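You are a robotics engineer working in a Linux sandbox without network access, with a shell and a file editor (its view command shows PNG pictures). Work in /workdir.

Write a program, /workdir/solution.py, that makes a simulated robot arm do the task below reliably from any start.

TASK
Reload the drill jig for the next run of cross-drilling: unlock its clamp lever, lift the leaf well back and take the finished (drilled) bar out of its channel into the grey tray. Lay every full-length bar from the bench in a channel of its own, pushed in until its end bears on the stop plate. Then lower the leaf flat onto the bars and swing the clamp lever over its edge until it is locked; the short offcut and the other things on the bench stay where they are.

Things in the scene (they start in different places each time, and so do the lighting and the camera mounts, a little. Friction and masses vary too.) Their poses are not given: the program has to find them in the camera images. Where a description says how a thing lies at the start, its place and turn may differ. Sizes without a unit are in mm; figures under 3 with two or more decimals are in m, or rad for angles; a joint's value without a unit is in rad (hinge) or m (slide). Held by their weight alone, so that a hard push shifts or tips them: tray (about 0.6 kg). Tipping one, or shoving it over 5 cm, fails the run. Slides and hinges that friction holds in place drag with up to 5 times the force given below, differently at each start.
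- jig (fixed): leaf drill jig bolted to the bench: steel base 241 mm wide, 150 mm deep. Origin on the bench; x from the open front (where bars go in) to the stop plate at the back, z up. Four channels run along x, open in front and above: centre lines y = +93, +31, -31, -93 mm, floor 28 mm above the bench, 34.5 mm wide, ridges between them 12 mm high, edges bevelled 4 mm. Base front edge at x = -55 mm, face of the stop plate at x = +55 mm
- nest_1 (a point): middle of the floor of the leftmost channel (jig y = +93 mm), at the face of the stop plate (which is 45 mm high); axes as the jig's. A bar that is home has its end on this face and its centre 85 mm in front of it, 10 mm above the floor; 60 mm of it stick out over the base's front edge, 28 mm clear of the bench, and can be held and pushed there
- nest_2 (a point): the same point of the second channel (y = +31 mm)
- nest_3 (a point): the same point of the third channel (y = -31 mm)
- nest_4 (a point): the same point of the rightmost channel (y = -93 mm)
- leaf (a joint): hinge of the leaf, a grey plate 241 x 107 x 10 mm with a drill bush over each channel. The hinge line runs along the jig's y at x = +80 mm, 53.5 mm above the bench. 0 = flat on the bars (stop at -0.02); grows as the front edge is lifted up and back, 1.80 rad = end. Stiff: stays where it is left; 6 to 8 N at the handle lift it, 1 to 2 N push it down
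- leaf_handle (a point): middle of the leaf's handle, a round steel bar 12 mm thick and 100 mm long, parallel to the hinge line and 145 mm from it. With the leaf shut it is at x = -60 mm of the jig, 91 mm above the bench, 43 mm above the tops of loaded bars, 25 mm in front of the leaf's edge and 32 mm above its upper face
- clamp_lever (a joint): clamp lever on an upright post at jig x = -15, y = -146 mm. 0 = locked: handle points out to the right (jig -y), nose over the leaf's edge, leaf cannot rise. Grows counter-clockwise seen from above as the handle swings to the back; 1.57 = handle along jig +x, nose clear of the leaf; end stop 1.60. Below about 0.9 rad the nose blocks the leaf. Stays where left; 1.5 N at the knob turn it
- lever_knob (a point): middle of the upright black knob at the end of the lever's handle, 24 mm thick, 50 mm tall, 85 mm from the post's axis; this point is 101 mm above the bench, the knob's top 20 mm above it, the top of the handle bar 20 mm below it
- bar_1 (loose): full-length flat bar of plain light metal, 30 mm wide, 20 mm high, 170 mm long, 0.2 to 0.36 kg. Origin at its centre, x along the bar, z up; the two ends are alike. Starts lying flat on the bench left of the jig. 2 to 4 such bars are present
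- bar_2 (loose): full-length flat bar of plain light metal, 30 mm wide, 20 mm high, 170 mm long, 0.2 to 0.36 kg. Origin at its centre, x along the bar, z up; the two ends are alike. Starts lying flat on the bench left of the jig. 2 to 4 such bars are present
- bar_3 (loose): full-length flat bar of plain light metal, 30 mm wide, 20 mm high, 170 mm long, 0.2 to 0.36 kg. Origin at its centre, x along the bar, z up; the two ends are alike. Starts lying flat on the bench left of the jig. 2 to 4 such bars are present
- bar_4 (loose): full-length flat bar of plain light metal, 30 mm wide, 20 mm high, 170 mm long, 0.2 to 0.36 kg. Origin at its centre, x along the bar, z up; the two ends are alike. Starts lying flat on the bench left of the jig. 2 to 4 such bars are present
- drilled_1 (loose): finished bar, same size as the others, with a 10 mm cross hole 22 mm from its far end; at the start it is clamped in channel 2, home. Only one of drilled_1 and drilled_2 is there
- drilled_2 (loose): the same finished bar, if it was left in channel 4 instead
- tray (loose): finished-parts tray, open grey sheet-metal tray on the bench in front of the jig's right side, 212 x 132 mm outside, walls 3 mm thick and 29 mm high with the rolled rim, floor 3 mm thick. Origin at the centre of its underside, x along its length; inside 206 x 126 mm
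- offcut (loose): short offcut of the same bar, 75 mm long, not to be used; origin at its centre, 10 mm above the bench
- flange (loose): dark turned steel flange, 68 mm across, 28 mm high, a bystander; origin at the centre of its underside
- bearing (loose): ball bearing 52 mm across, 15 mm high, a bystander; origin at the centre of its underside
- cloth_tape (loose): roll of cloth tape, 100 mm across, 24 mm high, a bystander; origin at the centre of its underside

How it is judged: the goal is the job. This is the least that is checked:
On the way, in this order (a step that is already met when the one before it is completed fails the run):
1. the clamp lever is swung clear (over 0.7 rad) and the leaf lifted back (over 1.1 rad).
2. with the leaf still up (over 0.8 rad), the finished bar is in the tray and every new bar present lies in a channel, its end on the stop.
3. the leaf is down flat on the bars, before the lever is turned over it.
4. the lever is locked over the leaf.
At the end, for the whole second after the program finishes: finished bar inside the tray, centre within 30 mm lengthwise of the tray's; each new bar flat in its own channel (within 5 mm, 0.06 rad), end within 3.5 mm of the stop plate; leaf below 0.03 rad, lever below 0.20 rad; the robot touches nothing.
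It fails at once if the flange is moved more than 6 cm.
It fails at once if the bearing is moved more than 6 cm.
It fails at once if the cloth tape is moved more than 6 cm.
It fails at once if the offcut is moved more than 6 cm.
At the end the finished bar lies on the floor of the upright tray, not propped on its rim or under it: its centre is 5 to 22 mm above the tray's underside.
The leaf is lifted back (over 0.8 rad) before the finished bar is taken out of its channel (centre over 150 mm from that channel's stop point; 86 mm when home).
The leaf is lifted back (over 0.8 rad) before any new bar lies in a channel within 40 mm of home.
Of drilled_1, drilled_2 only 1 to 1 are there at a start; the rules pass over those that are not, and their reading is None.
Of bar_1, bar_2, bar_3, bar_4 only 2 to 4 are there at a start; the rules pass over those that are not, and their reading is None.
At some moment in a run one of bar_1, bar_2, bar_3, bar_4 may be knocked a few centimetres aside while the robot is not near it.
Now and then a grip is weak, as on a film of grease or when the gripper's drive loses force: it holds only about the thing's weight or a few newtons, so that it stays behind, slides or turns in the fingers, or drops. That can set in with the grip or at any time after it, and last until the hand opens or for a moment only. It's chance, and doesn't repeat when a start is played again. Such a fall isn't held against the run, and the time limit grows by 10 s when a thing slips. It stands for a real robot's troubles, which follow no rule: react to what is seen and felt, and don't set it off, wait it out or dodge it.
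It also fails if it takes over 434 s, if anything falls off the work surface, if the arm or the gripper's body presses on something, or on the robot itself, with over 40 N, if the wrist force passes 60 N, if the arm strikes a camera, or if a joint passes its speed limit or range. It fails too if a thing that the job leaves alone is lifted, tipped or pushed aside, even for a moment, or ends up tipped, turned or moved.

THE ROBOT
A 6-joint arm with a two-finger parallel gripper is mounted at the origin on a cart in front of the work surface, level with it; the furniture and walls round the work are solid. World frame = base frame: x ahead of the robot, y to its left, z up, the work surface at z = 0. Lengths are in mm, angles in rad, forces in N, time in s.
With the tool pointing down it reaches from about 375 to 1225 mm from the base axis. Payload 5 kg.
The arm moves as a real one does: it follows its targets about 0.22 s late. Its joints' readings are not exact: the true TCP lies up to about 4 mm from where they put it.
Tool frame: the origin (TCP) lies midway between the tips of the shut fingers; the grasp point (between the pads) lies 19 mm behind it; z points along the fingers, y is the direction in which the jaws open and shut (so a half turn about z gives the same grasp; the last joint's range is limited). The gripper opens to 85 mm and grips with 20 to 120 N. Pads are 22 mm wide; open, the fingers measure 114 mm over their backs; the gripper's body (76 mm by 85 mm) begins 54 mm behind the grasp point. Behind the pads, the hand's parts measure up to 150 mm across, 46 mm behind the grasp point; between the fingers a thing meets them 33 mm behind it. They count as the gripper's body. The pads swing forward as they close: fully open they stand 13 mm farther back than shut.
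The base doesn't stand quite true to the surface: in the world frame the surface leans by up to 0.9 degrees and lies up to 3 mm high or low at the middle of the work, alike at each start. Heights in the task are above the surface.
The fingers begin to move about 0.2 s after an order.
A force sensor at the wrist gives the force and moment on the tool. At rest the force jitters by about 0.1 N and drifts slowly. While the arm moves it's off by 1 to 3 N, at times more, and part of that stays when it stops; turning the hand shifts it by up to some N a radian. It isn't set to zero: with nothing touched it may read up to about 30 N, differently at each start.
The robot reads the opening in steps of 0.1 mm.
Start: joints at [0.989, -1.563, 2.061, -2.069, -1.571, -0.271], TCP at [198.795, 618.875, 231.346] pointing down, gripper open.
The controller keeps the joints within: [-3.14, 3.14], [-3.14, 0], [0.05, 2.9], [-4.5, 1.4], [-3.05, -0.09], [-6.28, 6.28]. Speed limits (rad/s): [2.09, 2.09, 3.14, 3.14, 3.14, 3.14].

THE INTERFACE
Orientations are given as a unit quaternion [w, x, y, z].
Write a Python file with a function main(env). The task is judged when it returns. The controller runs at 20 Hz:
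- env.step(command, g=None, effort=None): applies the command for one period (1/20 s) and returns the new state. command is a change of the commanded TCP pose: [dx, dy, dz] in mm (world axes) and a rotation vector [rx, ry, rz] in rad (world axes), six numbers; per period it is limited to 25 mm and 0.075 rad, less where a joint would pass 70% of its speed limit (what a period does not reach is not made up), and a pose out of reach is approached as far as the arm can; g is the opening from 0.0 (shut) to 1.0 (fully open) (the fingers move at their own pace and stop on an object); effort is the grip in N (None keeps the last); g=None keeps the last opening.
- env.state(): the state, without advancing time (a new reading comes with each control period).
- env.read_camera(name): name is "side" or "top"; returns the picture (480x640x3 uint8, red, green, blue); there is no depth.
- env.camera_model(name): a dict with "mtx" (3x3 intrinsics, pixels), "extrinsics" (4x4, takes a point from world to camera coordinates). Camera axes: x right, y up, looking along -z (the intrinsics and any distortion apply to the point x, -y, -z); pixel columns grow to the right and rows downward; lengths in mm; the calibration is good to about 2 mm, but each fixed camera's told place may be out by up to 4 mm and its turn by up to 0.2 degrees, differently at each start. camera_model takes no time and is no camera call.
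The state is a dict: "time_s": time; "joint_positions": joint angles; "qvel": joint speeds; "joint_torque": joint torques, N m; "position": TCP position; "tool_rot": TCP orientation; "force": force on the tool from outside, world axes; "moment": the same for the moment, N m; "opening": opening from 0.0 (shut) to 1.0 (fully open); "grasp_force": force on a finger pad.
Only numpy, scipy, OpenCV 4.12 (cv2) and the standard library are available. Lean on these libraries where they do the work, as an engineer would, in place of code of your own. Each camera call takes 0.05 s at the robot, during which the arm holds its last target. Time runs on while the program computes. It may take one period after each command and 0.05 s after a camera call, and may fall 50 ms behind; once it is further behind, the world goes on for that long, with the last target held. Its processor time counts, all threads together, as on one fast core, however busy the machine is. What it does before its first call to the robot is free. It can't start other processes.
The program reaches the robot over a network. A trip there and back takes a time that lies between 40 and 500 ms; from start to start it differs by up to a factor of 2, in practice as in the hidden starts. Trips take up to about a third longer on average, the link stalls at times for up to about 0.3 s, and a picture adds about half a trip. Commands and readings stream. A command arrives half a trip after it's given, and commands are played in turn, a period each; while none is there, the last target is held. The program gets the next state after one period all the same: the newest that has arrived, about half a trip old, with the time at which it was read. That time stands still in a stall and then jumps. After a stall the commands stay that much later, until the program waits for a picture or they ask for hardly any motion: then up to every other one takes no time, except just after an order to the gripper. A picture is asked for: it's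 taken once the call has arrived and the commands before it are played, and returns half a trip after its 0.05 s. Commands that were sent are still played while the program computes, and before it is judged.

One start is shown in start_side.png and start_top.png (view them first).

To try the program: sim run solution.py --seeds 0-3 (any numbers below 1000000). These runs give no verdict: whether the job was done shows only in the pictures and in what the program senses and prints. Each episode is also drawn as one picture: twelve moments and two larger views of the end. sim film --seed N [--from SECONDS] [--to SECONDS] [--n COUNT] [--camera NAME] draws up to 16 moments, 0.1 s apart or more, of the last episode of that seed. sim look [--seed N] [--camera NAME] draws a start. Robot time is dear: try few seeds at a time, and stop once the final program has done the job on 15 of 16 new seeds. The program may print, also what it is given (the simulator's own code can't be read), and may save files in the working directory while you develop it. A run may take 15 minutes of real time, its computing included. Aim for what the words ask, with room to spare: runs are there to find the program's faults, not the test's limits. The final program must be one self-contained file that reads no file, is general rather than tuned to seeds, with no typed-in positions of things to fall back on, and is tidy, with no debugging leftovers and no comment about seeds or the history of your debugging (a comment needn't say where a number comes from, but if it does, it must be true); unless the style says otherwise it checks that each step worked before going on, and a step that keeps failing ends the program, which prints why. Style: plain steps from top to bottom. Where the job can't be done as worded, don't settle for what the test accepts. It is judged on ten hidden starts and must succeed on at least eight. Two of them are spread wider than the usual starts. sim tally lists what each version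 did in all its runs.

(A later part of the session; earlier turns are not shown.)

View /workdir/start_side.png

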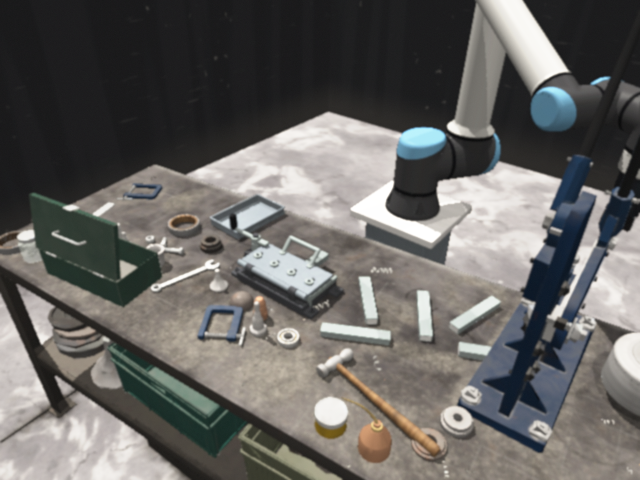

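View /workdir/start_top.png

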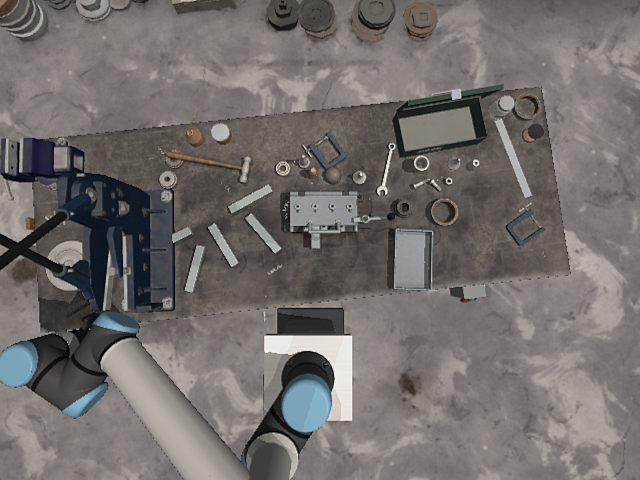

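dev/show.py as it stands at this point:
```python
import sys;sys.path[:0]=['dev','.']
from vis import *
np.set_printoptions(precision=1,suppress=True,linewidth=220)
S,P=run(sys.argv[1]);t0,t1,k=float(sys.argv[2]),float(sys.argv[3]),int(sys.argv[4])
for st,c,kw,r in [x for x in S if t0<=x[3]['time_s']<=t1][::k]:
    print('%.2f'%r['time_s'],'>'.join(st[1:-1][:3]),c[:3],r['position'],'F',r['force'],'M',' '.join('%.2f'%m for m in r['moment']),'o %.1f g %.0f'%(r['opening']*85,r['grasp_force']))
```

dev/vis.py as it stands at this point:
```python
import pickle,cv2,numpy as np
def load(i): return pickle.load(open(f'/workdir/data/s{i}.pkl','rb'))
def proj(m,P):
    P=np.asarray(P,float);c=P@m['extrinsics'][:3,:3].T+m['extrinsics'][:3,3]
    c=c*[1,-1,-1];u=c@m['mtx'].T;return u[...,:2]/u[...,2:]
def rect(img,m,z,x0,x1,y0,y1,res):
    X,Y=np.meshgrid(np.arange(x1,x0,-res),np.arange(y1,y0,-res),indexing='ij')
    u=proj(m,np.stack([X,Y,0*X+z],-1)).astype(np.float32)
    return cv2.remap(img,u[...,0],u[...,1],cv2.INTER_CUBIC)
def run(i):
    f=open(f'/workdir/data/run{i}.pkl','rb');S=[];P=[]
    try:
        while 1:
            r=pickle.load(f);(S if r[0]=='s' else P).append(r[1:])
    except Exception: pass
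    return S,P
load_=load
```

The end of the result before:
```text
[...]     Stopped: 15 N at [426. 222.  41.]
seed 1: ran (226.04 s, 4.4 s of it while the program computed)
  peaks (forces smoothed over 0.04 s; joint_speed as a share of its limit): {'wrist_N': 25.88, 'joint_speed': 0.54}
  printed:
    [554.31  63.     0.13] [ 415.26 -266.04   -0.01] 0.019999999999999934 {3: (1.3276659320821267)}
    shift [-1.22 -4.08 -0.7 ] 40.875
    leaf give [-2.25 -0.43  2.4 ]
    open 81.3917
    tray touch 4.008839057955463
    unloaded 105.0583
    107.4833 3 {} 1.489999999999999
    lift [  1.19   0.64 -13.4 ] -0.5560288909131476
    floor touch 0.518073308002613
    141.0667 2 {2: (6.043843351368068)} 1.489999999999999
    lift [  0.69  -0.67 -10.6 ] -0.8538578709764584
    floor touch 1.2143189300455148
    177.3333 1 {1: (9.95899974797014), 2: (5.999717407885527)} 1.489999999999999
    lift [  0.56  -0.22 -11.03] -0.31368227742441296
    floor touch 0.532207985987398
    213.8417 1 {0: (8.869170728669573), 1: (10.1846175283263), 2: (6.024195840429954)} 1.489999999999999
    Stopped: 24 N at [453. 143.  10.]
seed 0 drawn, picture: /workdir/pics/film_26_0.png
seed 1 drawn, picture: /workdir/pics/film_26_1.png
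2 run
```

```bash
cd /workdir; python3 dev/show.py 0 138 151 5; python3 dev/show.py 1 60 80 10;  python3 dev/show.py 1 110 139 8; python3 - <<'E'
import sys;sys.path[:0]=['dev','.']
from vis import *
for s in (0,1):
  S,P=run(s);print([(p[0],round(p[3]['time_s'])) for p in P])
S,P=run(1)
ims=[cv2.resize(p[1][150:350,170:450,::-1] if p[0]=='top' else p[1][170:370,190:470,::-1],None,fx=2,fy=2,interpolation=cv2.INTER_CUBIC) for p in P[1:7]+P[-3:]]
cv2.imwrite('pics/m0.png',np.vstack([np.hstack(ims[i:i+3]) for i in range(0,9,3)]))
E
```

View /workdir/pics/m0.png

```text
138.38 load:590>pick:554>fingers:394 [ 230. -400.  200.] [ 230. -400.  200.] F [ 4.5  3.7 -8.7] M 0.05 -0.10 -0.02 o 44.0 g 0
138.54 load:590>pick:555>travel:447 [ 233.1 -390.1  199.2] [ 230. -400.  200.] F [ 4.2  3.9 -8.9] M 0.04 -0.09 -0.02 o 44.0 g 0
138.84 load:590>pick:555>travel:447 [ 242.3 -360.9  196.9] [ 230. -400.  200.] F [ 4.4  3.8 -8.8] M 0.05 -0.09 -0.02 o 44.0 g 0
139.07 load:590>pick:555>travel:447 [ 257.  -314.4  193.1] [ 230.4 -398.7  199.9] F [ 4.3  3.3 -8.5] M -0.01 -0.07 -0.02 o 53.7 g 0
139.33 load:590>pick:555>travel:447 [ 283.7 -260.3  188.2] [ 235.2 -383.7  198.7] F [ 4.4  4.  -8.3] M -0.02 -0.06 -0.01 o 54.0 g 0
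139.60 load:590>pick:555>travel:447 [ 328.8 -200.3  182.5] [ 246.6 -348.4  196.1] F [ 3.3  1.3 -7.9] M -0.02 -0.06 -0.01 o 54.0 g 0
139.88 load:590>pick:555>travel:447 [ 366.3 -118.6  176.3] [ 262.7 -299.5  192.2] F [ 1.2  1.3 -7.1] M 0.02 0.03 -0.01 o 54.0 g 0
140.12 load:590>pick:555>travel:447 [383.9 -28.9 170. ] [ 293.8 -251.7  187.3] F [ 3.4  3.6 -8.5] M -0.01 -0.02 -0.00 o 54.0 g 0
140.38 load:590>pick:555>travel:447 [381.8  49.6 164. ] [ 339.4 -182.3  181.1] F [ 2.8  0.6 -9.7] M -0.02 -0.06 0.01 o 54.0 g 0
140.62 load:590>pick:555>travel:447 [391.8 113.9 158.7] [ 371.5 -101.5  175.1] F [ 4.1  1.7 -9.5] M 0.05 -0.09 0.01 o 54.0 g 0
140.81 load:590>pick:555>travel:447 [408.4 166.6 154.5] [383.3 -36.9 170.5] F [  1.6  -1.7 -11.7] M 0.10 -0.06 0.02 o 54.0 g 0
141.12 load:590>pick:555>travel:447 [419.9 203.  151.6] [384.1  60.4 163.1] F [ 2.3 -0.3 -8.5] M 0.13 0.09 0.02 o 54.0 g 0
141.38 load:590>pick:555>travel:447 [425.5 220.8 150.1] [397.3 124.4 158.2] F [ 4.1  0.3 -9.3] M 0.14 -0.00 0.02 o 54.0 g 0
141.59 load:590>pick:556>move:365 [426.  222.4 143.2] [409.4 166.3 154.8] F [ 3.1  1.6 -9.6] M 0.17 0.00 0.02 o 54.0 g 0
141.88 load:590>pick:556>move:365 [426.  222.4 106.7] [421.  205.2 151.5] F [ 1.9  2.7 -7.9] M 0.19 -0.01 0.03 o 54.0 g 0
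142.07 load:590>pick:556>move:365 [426.  222.4  59. ] [424.8 218.2 150.3] F [ 2.5  1.8 -8.6] M 0.18 -0.01 0.02 o 54.0 g 0
142.36 load:590>pick:556>move:365 [426.  222.4  27.9] [426.2 222.1 136.7] F [ 1.7  3.2 -7.7] M 0.14 -0.00 0.03 o 54.0 g 0
142.58 load:590>pick:556>move:365 [426.  222.4  24.8] [426.7 222.5 103.6] F [ 1.9  2.6 -9.1] M 0.13 0.00 0.03 o 54.0 g 0
142.88 load:590>pick:556>move:365 [426.  222.4  24.8] [426.5 222.5  51.5] F [ 3.8  1.5 -8.8] M 0.12 -0.01 0.03 o 54.0 g 0
143.12 load:590>pick:556>move:365 [426.  222.4  24.8] [426.  222.4  29.3] F [ 1.4  3.1 -9.1] M 0.14 -0.01 0.03 o 54.0 g 0
143.38 load:590>pick:556>move:365 [426.  222.4  24.8] [426.  222.4  25.2] F [ 1.7  2.2 -9.1] M 0.13 0.00 0.02 o 54.0 g 0
143.61 load:590>pick:557>move:365 [426.  222.4  22.7] [426.  222.4  24.8] F [ 1.8  2.2 -8.9] M 0.14 0.01 0.03 o 54.0 g 0
143.88 load:590>pick:557>move:365 [426.  222.4  17. ] [426.  222.4  24.7] F [ 1.7  2.3 -8.7] M 0.14 0.00 0.02 o 54.0 g 0
144.12 load:590>pick:557>move:365 [426.  222.4   9.9] [426.  222.4  23.3] F [ 1.8  2.7 -8.5] M 0.14 -0.01 0.03 o 54.0 g 0
144.33 load:590>pick:557>move:365 [426.  222.4   3.8] [426.  222.4  20.2] F [ 1.7  2.2 -8.6] M 0.13 0.00 0.02 o 54.0 g 0
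144.61 load:590>pick:557>move:365 [426.  222.4   0.9] [426.  222.4  13.2] F [ 1.6  1.5 -9.1] M 0.13 0.00 0.03 o 54.0 g 0
144.84 load:590>pick:557>move:365 [426.  222.4   0.8] [426.  222.4   7. ] F [ 1.8  2.  -8.8] M 0.13 0.01 0.02 o 54.0 g 0
145.13 load:590>pick:557>move:365 [426.  222.4   0.8] [426.  222.4   1.9] F [ 1.9  1.7 -8.9] M 0.12 -0.00 0.03 o 54.0 g 0
145.38 load:590>pick:558>grip:406 [426.  222.4   0.8] [426.  222.4   0.9] F [ 1.6  1.8 -9. ] M 0.12 0.01 0.02 o 54.0 g 0
145.62 load:590>pick:558>grip:406 [426.  222.4   0.8] [426.  222.4   0.8] F [ 1.9  2.  -9.1] M 0.13 -0.01 0.02 o 54.0 g 0
145.82 load:590>pick:558>grip:406 [426.  222.4   0.8] [426.  222.4   0.8] F [ 1.9  2.  -9.2] M 0.13 -0.01 0.03 o 49.4 g 0
146.11 load:590>pick:558>grip:406 [426.  222.4   0.8] [426.7 222.5   1.2] F [0.6 1.2 3.2] M -0.09 0.36 -0.00 o 27.3 g 98
146.38 load:590>pick:558>grip:406 [426.  222.4   0.8] [426.7 222.5   1.2] F [0.6 1.2 3.2] M -0.08 0.36 -0.00 o 27.3 g 98
146.62 load:591>wait:304 [426.  222.4   0.8] [426.7 222.5   1.2] F [0.6 1.1 3.3] M -0.08 0.37 0.00 o 27.3 g 98
146.82 load:593>carry:563>move:365 [426.  222.4   1.1] [426.7 222.5   1.2] F [0.6 1.  3.1] M -0.08 0.35 -0.00 o 27.3 g 98
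147.11 load:593>carry:563>move:365 [426.  222.4  10.1] [426.7 222.5   1.2] F [0.7 1.1 3.2] M -0.08 0.36 0.00 o 27.3 g 98
147.33 load:593>carry:563>move:365 [426.  222.4  27.7] [426.7 222.5   1.3] F [ 3.1  2.2 -3.7] M 0.22 -0.34 0.00 o 27.3 g 98
147.61 load:593>carry:563>move:365 [426.  222.4  45.4] [425.8 222.4   6.1] F [  1.2   1.4 -10.9] M 0.22 -0.05 0.03 o 27.3 g 99
147.88 load:593>carry:563>move:365 [426.  222.4  54.4] [425.9 222.4  21.6] F [ 0.5  1.2 -9.9] M 0.22 -0.05 0.02 o 27.3 g 99
148.11 load:593>carry:563>move:365 [426.  222.4  54.7] [426.  222.4  38.1] F [  0.6   2.2 -10.5] M 0.21 -0.05 0.03 o 27.3 g 99
148.36 load:593>carry:563>move:365 [426.2 222.6  39.2] [426.  222.4  50.5] F [  1.    2.  -10.5] M 0.21 -0.04 0.02 o 27.3 g 99
148.63 load:593>carry:563>move:365 [426.2 222.6  39.2] [426.  222.4  54. ] F [ 1.4  1.6 -9.6] M 0.20 -0.02 0.03 o 27.3 g 99
148.88 load:593>carry:563>move:365 [426.2 222.6  39.2] [426.  222.5  42.3] F [  1.4   1.9 -11.1] M 0.24 -0.06 0.03 o 27.3 g 99
60.04 swing_leaf:530 [495.4  51.1  76.2] [493.6  50.9  70.8] F [  3.5  -5.3 -13.7] M -0.46 -1.22 -0.05 o 10.6 g 44
60.51 swing_leaf:530 [498.1  51.4  83.8] [494.5  51.1  74.4] F [  4.3  -5.5 -15.7] M -0.43 -1.34 -0.05 o 10.6 g 44
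61.00 swing_leaf:530 [502.2  51.9  93.8] [496.5  51.3  80.5] F [  4.   -5.4 -17.4] M -0.63 -0.89 -0.05 o 10.6 g 43
61.52 swing_leaf:530 [507.7  52.5 104.7] [500.   51.8  90.1] F [ -0.3  -6.6 -16.9] M -0.80 0.20 -0.04 o 10.6 g 43
62.02 swing_leaf:530 [515.5  53.5 117.5] [504.3  52.4  99.6] F [ -4.2  -7.  -14.8] M -0.91 1.41 -0.03 o 10.6 g 43
62.53 swing_leaf:530 [525.2  54.7 130.8] [511.   53.3 111.7] F [-11.   -6.7 -10.6] M -1.00 3.10 -0.02 o 10.6 g 43
63.03 swing_leaf:530 [533.1  55.7 139.8] [519.9  54.5 125. ] F [-17.6  -6.9  -5.3] M -0.91 4.84 -0.01 o 10.6 g 43
63.44 swing_leaf:530 [537.   56.3 144. ] [527.6  55.4 134.3] F [-18.5  -5.8  -3.4] M -0.65 5.24 -0.01 o 10.6 g 42
64.03 swing_leaf:530 [541.8  56.9 148.7] [534.   56.3 141.4] F [-13.1  -4.3  -6.7] M -0.37 3.89 -0.02 o 10.6 g 41
64.54 swing_leaf:530 [549.3  57.9 155. ] [538.5  56.9 145.8] F [-10.   -4.8 -10.4] M -0.34 2.89 -0.04 o 10.6 g 41
64.99 swing_leaf:530 [559.6  59.3 162.3] [544.3  57.7 150.9] F [-10.4  -4.4  -9.3] M -0.36 3.09 -0.03 o 10.6 g 41
65.53 swing_leaf:530 [572.5  61.1 169.3] [554.2  59.  158.5] F [-15.1  -4.   -4.3] M -0.30 4.17 -0.03 o 10.6 g 41
66.03 swing_leaf:530 [581.2  62.3 173.2] [566.9  60.6 166.4] F [-19.2  -4.    5.6] M 0.03 5.50 -0.03 o 10.6 g 41
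66.55 swing_leaf:530 [582.5  62.6 173.9] [578.5  62.2 172.2] F [-21.7  -2.5  15.6] M 0.28 6.35 -0.04 o 10.6 g 42
67.02 swing_leaf:530 [583.8  62.8 174.6] [581.4  62.6 173.5] F [-19.5  -3.9  11.4] M -0.11 5.62 -0.05 o 10.6 g 41
67.53 swing_leaf:530 [585.1  63.1 175.2] [582.7  62.8 174.1] F [-17.7  -5.2   8.4] M -0.53 5.06 -0.05 o 10.6 g 41
68.01 swing_leaf:530 [587.7  63.4 176.2] [583.9  63.  174.7] F [-16.4  -6.    6.4] M -0.76 4.77 -0.04 o 10.6 g 40
68.53 swing_leaf:530 [592.4  64.  177.8] [586.2  63.3 175.6] F [-16.1  -6.3   6. ] M -0.80 4.71 -0.03 o 10.6 g 40
68.94 swing_leaf:530 [596.3  64.6 179. ] [589.8  63.7 176.9] F [-16.4  -5.7   7.3] M -0.61 4.70 -0.04 o 10.6 g 40
69.55 swing_leaf:530 [598.8  64.9 179.7] [595.1  64.4 178.7] F [-16.6  -4.7  10.1] M -0.42 4.73 -0.03 o 10.6 g 40
70.02 swing_leaf:530 [600.8  65.2 180.3] [597.5  64.7 179.4] F [-16.1  -4.9   9.8] M -0.48 4.74 -0.04 o 10.6 g 40
70.52 swing_leaf:530 [603.2  65.5 180.9] [599.5  65.  180. ] F [-15.6  -5.5   9.5] M -0.54 4.63 -0.03 o 10.6 g 40
71.01 swing_leaf:530 [605.9  65.9 181.5] [601.8  65.3 180.7] F [-15.1  -5.1   9. ] M -0.52 4.43 -0.02 o 10.6 g 40
71.55 swing_leaf:530 [609.5  66.4 182.3] [604.4  65.7 181.3] F [-15.   -5.1  10.2] M -0.51 4.40 -0.03 o 10.6 g 40
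72.05 swing_leaf:530 [612.3  66.8 182.8] [608.1  66.2 182.2] F [-14.5  -4.9  10.5] M -0.50 4.37 -0.02 o 10.6 g 40
72.54 swing_leaf:530 [614.7  67.1 183.2] [611.1  66.6 182.8] F [-15.   -4.9  11.7] M -0.50 4.37 -0.03 o 10.6 g 40
73.05 swing_leaf:530 [616.6  67.4 183.5] [613.8  66.9 183.3] F [-14.2  -5.3  12. ] M -0.50 4.27 -0.03 o 10.6 g 40
73.50 swing_leaf:530 [618.7  67.6 183.8] [615.8  67.2 183.6] F [-14.1  -5.2  11.2] M -0.51 4.17 -0.03 o 10.6 g 40
74.02 swing_leaf:530 [622.   68.1 184.1] [617.8  67.4 183.9] F [-13.4  -5.1  11.6] M -0.53 4.10 -0.03 o 10.6 g 40
74.53 swing_leaf:530 [625.1  68.5 184.4] [620.7  67.8 184.3] F [-13.6  -5.4  11.7] M -0.51 4.06 -0.03 o 10.6 g 40
75.03 swing_leaf:530 [627.5  68.8 184.6] [624.   68.3 184.7] F [-13.3  -4.5  12.4] M -0.42 3.88 -0.03 o 10.6 g 39
75.44 swing_leaf:530 [630.1  69.2 184.7] [626.4  68.6 184.9] F [-13.1  -4.9  13.2] M -0.46 3.90 -0.03 o 10.6 g 39
76.03 swing_leaf:530 [632.2  69.5 184.8] [629.4  69.  185.2] F [-13.   -5.   13.1] M -0.48 3.83 -0.03 o 10.6 g 39
76.54 swing_leaf:530 [634.6  69.8 184.8] [631.7  69.3 185.3] F [-12.2  -5.2  13. ] M -0.46 3.70 -0.03 o 10.6 g 39
77.04 swing_leaf:530 [637.7  70.2 184.8] [633.9  69.6 185.3] F [-11.8  -5.2  12.4] M -0.56 3.56 -0.04 o 10.6 g 40
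77.53 swing_leaf:530 [641.2  70.7 184.7] [636.6  69.9 185.3] F [-12.3  -5.   13. ] M -0.56 3.56 -0.03 o 10.6 g 40
78.04 swing_leaf:530 [645.4  71.2 184.4] [640.1  70.4 185.2] F [-11.6  -5.9  11.5] M -0.58 3.45 -0.03 o 10.6 g 40
78.53 swing_leaf:530 [649.6  71.8 184. ] [643.9  70.9 185. ] F [-11.1  -5.6  11.7] M -0.59 3.31 -0.04 o 10.6 g 40
79.04 swing_leaf:532>wait:304 [650.1  71.9 184. ] [648.5  71.5 184.6] F [-10.4  -5.4  10.5] M -0.58 3.23 -0.03 o 10.6 g 40
79.55 swing_leaf:534>fingers:396>wait_for_fingers:401 [650.1  71.9 184. ] [650.1  71.7 184.4] F [-10.2  -5.2  11.1] M -0.56 3.20 -0.03 o 10.6 g 40
110.08 load:590>pick:555>travel:447 [381.4 -52.6 173.8] [ 294.1 -250.5  188. ] F [-1.2 -4.7 -3.3] M -0.06 0.09 -0.08 o 54.0 g 0
110.47 load:590>pick:555>travel:447 [377.   77.8 164.9] [ 357.6 -142.8  179.7] F [-0.6 -6.7 -0.7] M -0.05 -0.02 -0.07 o 54.0 g 0
110.89 load:590>pick:555>travel:447 [394.9 178.2 157.3] [385.    4.1 170.2] F [-1.3 -5.4 -0.7] M 0.05 -0.03 -0.04 o 54.0 g 0
111.24 load:590>pick:555>travel:447 [414.9 248.5 152.1] [380.6 106.3 162.8] F [ 0.2 -2.  -1.3] M 0.03 0.08 -0.03 o 54.0 g 0
111.69 load:590>pick:555>travel:447 [423.1 277.  150. ] [404.8 209.  155.5] F [-2.3 -4.5 -3.8] M 0.07 -0.01 -0.02 o 54.0 g 0
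112.08 load:590>pick:556>move:365 [423.2 277.4 115.7] [419.2 262.5 151.2] F [-0.8 -3.5 -1.3] M 0.08 -0.01 -0.01 o 54.0 g 0
112.47 load:590>pick:556>move:365 [423.2 277.4  42.8] [423.2 276.7 144.5] F [-0.4 -2.8 -1. ] M 0.02 0.00 -0.00 o 54.0 g 0
112.84 load:590>pick:556>move:365 [423.2 277.4  24.4] [423.9 277.5  92.9] F [-1.4 -3.1 -1.7] M 0.01 -0.00 -0.01 o 54.0 g 0
113.29 load:590>pick:556>move:365 [423.2 277.4  24.4] [423.2 277.3  30.4] F [ 0.1 -3.3 -2.8] M 0.01 0.01 -0.00 o 54.0 g 0
113.66 load:590>pick:557>move:365 [423.2 277.4  24.1] [423.2 277.4  24.6] F [-1.  -3.4 -2.2] M 0.01 0.01 -0.00 o 54.0 g 0
114.08 load:590>pick:557>move:365 [423.2 277.4  16.7] [423.2 277.4  24.4] F [-1.  -3.5 -1.9] M 0.01 0.01 0.00 o 54.0 g 0
114.48 load:590>pick:557>move:365 [423.2 277.4   5.6] [423.2 277.4  20.6] F [-1.  -3.5 -1.9] M 0.01 -0.00 0.00 o 54.0 g 0
114.85 load:590>pick:557>move:365 [423.2 277.4   0.4] [423.2 277.4  11.4] F [-1.8 -3.4 -2.1] M 0.01 0.00 -0.00 o 54.0 g 0
115.28 load:590>pick:557>move:365 [423.2 277.4   0.4] [423.2 277.4   2.7] F [-0.8 -3.5 -2.5] M 0.01 0.00 -0.01 o 54.0 g 0
115.67 load:590>pick:558>grip:406 [423.2 277.4   0.4] [423.2 277.4   0.5] F [-1.  -3.5 -2.1] M 0.01 -0.01 -0.01 o 54.0 g 0
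116.04 load:590>pick:558>grip:406 [423.2 277.4   0.4] [423.2 277.4   0.4] F [-0.8 -3.5 -2.1] M 0.01 0.01 0.00 o 54.0 g 0
116.47 load:590>pick:558>grip:406 [423.2 277.4   0.4] [423.8 277.5   0.9] F [-1.9 -3.9  8.9] M -0.08 0.35 -0.03 o 27.3 g 98
116.86 load:591>wait:304 [423.2 277.4   0.4] [423.8 277.5   0.9] F [-1.8 -4.   8.9] M -0.06 0.35 -0.03 o 27.3 g 98
117.28 load:593>carry:563>move:365 [423.2 277.4   4.7] [423.8 277.5   0.9] F [-1.7 -3.6  8.8] M -0.05 0.35 -0.03 o 27.3 g 98
117.68 load:593>carry:563>move:365 [423.2 277.4  31.3] [423.2 277.4   1.2] F [-0.7 -3.6 -4. ] M 0.05 -0.02 0.02 o 27.3 g 99
118.08 load:593>carry:563>move:365 [423.2 277.4  53.5] [423.  277.3  17.9] F [-1.5 -3.3 -4.5] M 0.13 -0.00 -0.01 o 27.3 g 99
118.47 load:593>carry:563>move:365 [423.2 277.4  54.6] [423.2 277.4  44.5] F [ 0.1 -3.4 -4.5] M 0.12 -0.00 0.00 o 27.3 g 99
118.89 load:593>carry:563>move:365 [423.2 277.4  54.6] [423.1 277.3  54.1] F [-1.  -3.6 -4.5] M 0.12 0.01 -0.00 o 27.3 g 99
119.22 load:596>carry:563>move:365 [421.7 282.   54.5] [423.  277.3  54.4] F [-0.9 -3.3 -4.3] M 0.13 0.01 -0.01 o 27.3 g 99
119.68 load:597>carry:563>move:365 [410.5 317.1  54.4] [423.  277.3  54.4] F [-0.7 -3.3 -4.4] M 0.12 -0.00 0.00 o 27.3 g 99
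120.05 load:597>carry:563>move:365 [404.8 316.3  54.4] [416.8 297.4  54.4] F [-0.5 -3.2 -2.7] M 0.13 0.01 0.00 o 27.3 g 99
120.45 load:597>carry:563>move:365 [391.7 311.9  54.4] [409.5 316.2  54.3] F [-0.7 -3.6 -4.1] M 0.14 0.00 -0.00 o 27.3 g 99
120.88 load:597>carry:563>move:365 [376.9 300.7  54.4] [400.4 315.2  54.3] F [-1.2 -2.1 -4.3] M 0.13 0.02 -0.01 o 27.3 g 99
121.23 load:597>carry:563>move:365 [367.  284.3  54.4] [387.8 309.5  54.3] F [-0.8 -4.5 -3.2] M 0.11 0.07 -0.03 o 27.3 g 99
121.69 load:597>carry:563>move:365 [364.1 269.2  54.4] [372.4 294.3  54.3] F [ 0.1 -4.  -4.6] M 0.06 0.12 -0.06 o 27.3 g 99
122.08 load:597>carry:563>move:365 [364.4 261.2  54.4] [365.5 278.6  54.3] F [-1.1 -5.  -4.4] M -0.00 0.14 -0.08 o 27.3 g 99
122.43 load:597>carry:563>move:365 [364.5 260.5  54.4] [364.  266.8  54.2] F [-1.3 -5.9 -5.7] M -0.04 0.14 -0.08 o 27.3 g 99
122.86 load:597>carry:563>move:365 [364.5 260.5  54.4] [364.2 260.9  54.2] F [-0.1 -5.1 -4. ] M -0.05 0.14 -0.08 o 27.3 g 99
124.42 load:599>carry:563>move:365 [365.1 252.8  54.4] [364.3 260.5  54.2] F [-0.4 -5.  -4. ] M -0.05 0.14 -0.08 o 27.3 g 99
124.82 load:599>carry:563>move:365 [367.8 220.4  54.5] [364.4 258.5  54.2] F [-0.2 -4.8 -3.7] M -0.01 0.14 -0.08 o 27.3 g 99
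125.23 load:599>carry:563>move:365 [372.1 169.4  54.6] [366.2 238.4  54.3] F [ 0.3 -5.9 -5.2] M 0.01 0.15 -0.08 o 27.3 g 99
125.57 load:599>carry:563>move:365 [377.  110.6  54.8] [369.1 205.4  54.4] F [-1.2 -4.8 -4.7] M -0.02 0.15 -0.08 o 27.3 g 99
126.03 load:599>carry:563>move:365 [381.5  56.5  54.9] [374.2 145.5  54.6] F [ 0.  -4.  -4.7] M -0.02 0.15 -0.09 o 27.3 g 99
126.42 load:599>carry:563>move:365 [384.7  18.7  55. ] [378.8  91.   54.7] F [-1.1 -5.3 -4.2] M -0.05 0.15 -0.09 o 27.3 g 99
126.83 load:599>carry:563>move:365 [385.8   5.1  55.1] [383.   40.4  54.8] F [-0.2 -6.  -4.8] M -0.08 0.15 -0.08 o 27.3 g 99
127.23 load:600>carry:563>move:365 [417.9   9.4  55.3] [385.2  11.6  54.9] F [ 0.  -5.2 -3.4] M -0.09 0.14 -0.09 o 27.3 g 99
127.62 load:600>carry:563>move:365 [465.9  15.9  55.7] [393.1   6.4  55. ] F [-1.2 -5.8 -4.5] M -0.06 0.24 -0.09 o 27.3 g 99
128.02 load:600>carry:563>move:365 [471.   16.6  55.7] [437.   11.8  55.7] F [ 0.1 -5.2 -5.2] M -0.05 0.13 -0.09 o 27.3 g 99
128.42 load:600>carry:563>move:365 [471.   16.6  55.7] [468.4  16.2  55.7] F [-0.1 -4.6 -4.3] M -0.03 0.11 -0.09 o 27.3 g 99
130.01 load:602>carry:563>move:365 [471.   16.6  55.7] [470.8  16.6  55.6] F [-0.7 -5.1 -4.3] M -0.04 0.15 -0.09 o 27.3 g 99
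130.42 load:602>carry:563>move:365 [471.   16.6  52.3] [470.8  16.6  55.6] F [-0.6 -5.3 -4.3] M -0.05 0.15 -0.09 o 27.3 g 99
130.80 load:602>carry:563>move:365 [471.   16.6  45.2] [470.8  16.6  54.3] F [-0.9 -4.8 -4.2] M -0.05 0.15 -0.09 o 27.3 g 99
131.22 load:602>carry:563>move:365 [471.   16.6  37.9] [470.8  16.6  48.5] F [-0.8 -5.3 -4.5] M -0.05 0.15 -0.09 o 27.3 g 99
131.53 load:602>carry:563>move:365 [471.   16.6  33.9] [470.8  16.6  42.5] F [-0.3 -4.9 -4. ] M -0.04 0.14 -0.08 o 27.3 g 99
131.98 load:602>carry:563>move:365 [471.   16.6  33.7] [470.8  16.6  35.7] F [-0.6 -5.4 -4.4] M -0.04 0.16 -0.09 o 27.3 g 99
132.40 load:603>touch:377>wait:304 [471.   16.6  33.7] [470.8  16.6  33.7] F [-0.6 -5.3 -4.1] M -0.05 0.15 -0.08 o 27.3 g 99
132.80 load:603>touch:389 [471.   16.6  33. ] [470.8  16.6  33.6] F [-0.6 -5.3 -4. ] M -0.04 0.15 -0.08 o 27.3 g 99
133.21 load:603>touch:389 [471.   16.6  32.6] [470.8  16.6  33.2] F [-0.5 -5.4 -4. ] M -0.05 0.15 -0.09 o 27.3 g 99
133.61 load:603>touch:389 [471.   16.6  32.1] [470.8  16.6  32.7] F [-0.4 -5.3 -4.3] M -0.04 0.15 -0.09 o 27.3 g 99
134.00 load:603>touch:389 [471.   16.6  31.7] [470.8  16.6  32.2] F [-0.7 -5.3 -4.1] M -0.05 0.15 -0.09 o 27.3 g 99
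134.41 load:603>touch:389 [471.   16.6  31.2] [470.8  16.6  31.8] F [-0.6 -5.2 -4.6] M -0.04 0.16 -0.09 o 27.3 g 99
134.79 load:603>touch:389 [471.   16.6  30.7] [470.8  16.6  31.3] F [-0.4 -5.3 -4.6] M -0.05 0.16 -0.09 o 27.3 g 99
135.15 load:603>touch:389 [471.   16.6  30.2] [470.8  16.6  30.8] F [-0.7 -5.3 -4.2] M -0.04 0.15 -0.09 o 27.3 g 99
135.58 load:603>touch:389 [471.   16.6  29.6] [470.8  16.6  30.3] F [-0.6 -5.4 -4.1] M -0.05 0.15 -0.09 o 27.3 g 99
135.97 load:603>touch:389 [471.   16.6  29.2] [471.   16.6  29.9] F [-1.2 -5.  -0.8] M -0.00 0.24 -0.09 o 27.3 g 99
136.41 load:603>touch:384>settle:335 [471.   16.6  32.9] [471.2  16.5  29.6] F [-2.2 -4.8  3.7] M 0.00 0.37 -0.08 o 27.3 g 100
136.78 load:603>touch:384>settle:335 [471.   16.6  32.9] [470.8  16.6  32.4] F [-1.  -4.9 -4.7] M -0.04 0.16 -0.08 o 27.3 g 99
137.22 load:604>fingers:396>wait_for_fingers:401 [471.   16.6  32.9] [470.8  16.6  32.7] F [-0.6 -4.9 -4.6] M -0.04 0.16 -0.08 o 27.3 g 99
137.60 look:451>travel:441>rise:369 [471.   16.6  34.3] [471.   16.6  32.8] F [-0.8 -4.8 -2.3] M -0.02 0.06 -0.08 o 44.0 g 0
137.99 look:451>travel:441>rise:369 [471.   16.6 116.8] [471.   16.6  32.8] F [-0.8 -4.9 -2.2] M -0.02 0.05 -0.07 o 44.0 g 0
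138.42 look:451>travel:447>move:365 [467.8  11.1 150.7] [471.4  16.4  71.4] F [ 0.1 -5.6 -3.2] M -0.02 0.05 -0.09 o 44.0 g 0
138.78 look:451>travel:447>move:365 [430.7 -53.1 158.4] [471.8  16.2 139.4] F [-1.3 -4.4 -1.7] M -0.01 0.05 -0.09 o 44.0 g 0
[('top', 0), ('top', 105), ('top', 120), ('side', 121), ('top', 126), ('side', 127), ('top', 138)]
[('top', 0), ('top', 107), ('top', 123), ('side', 124), ('top', 129), ('side', 130), ('top', 141), ('top', 161), ('side', 161), ('top', 166), ('side', 167), ('top', 177), ('top', 197), ('side', 197), ('top', 201), ('side', 202), ('top', 214)]
```

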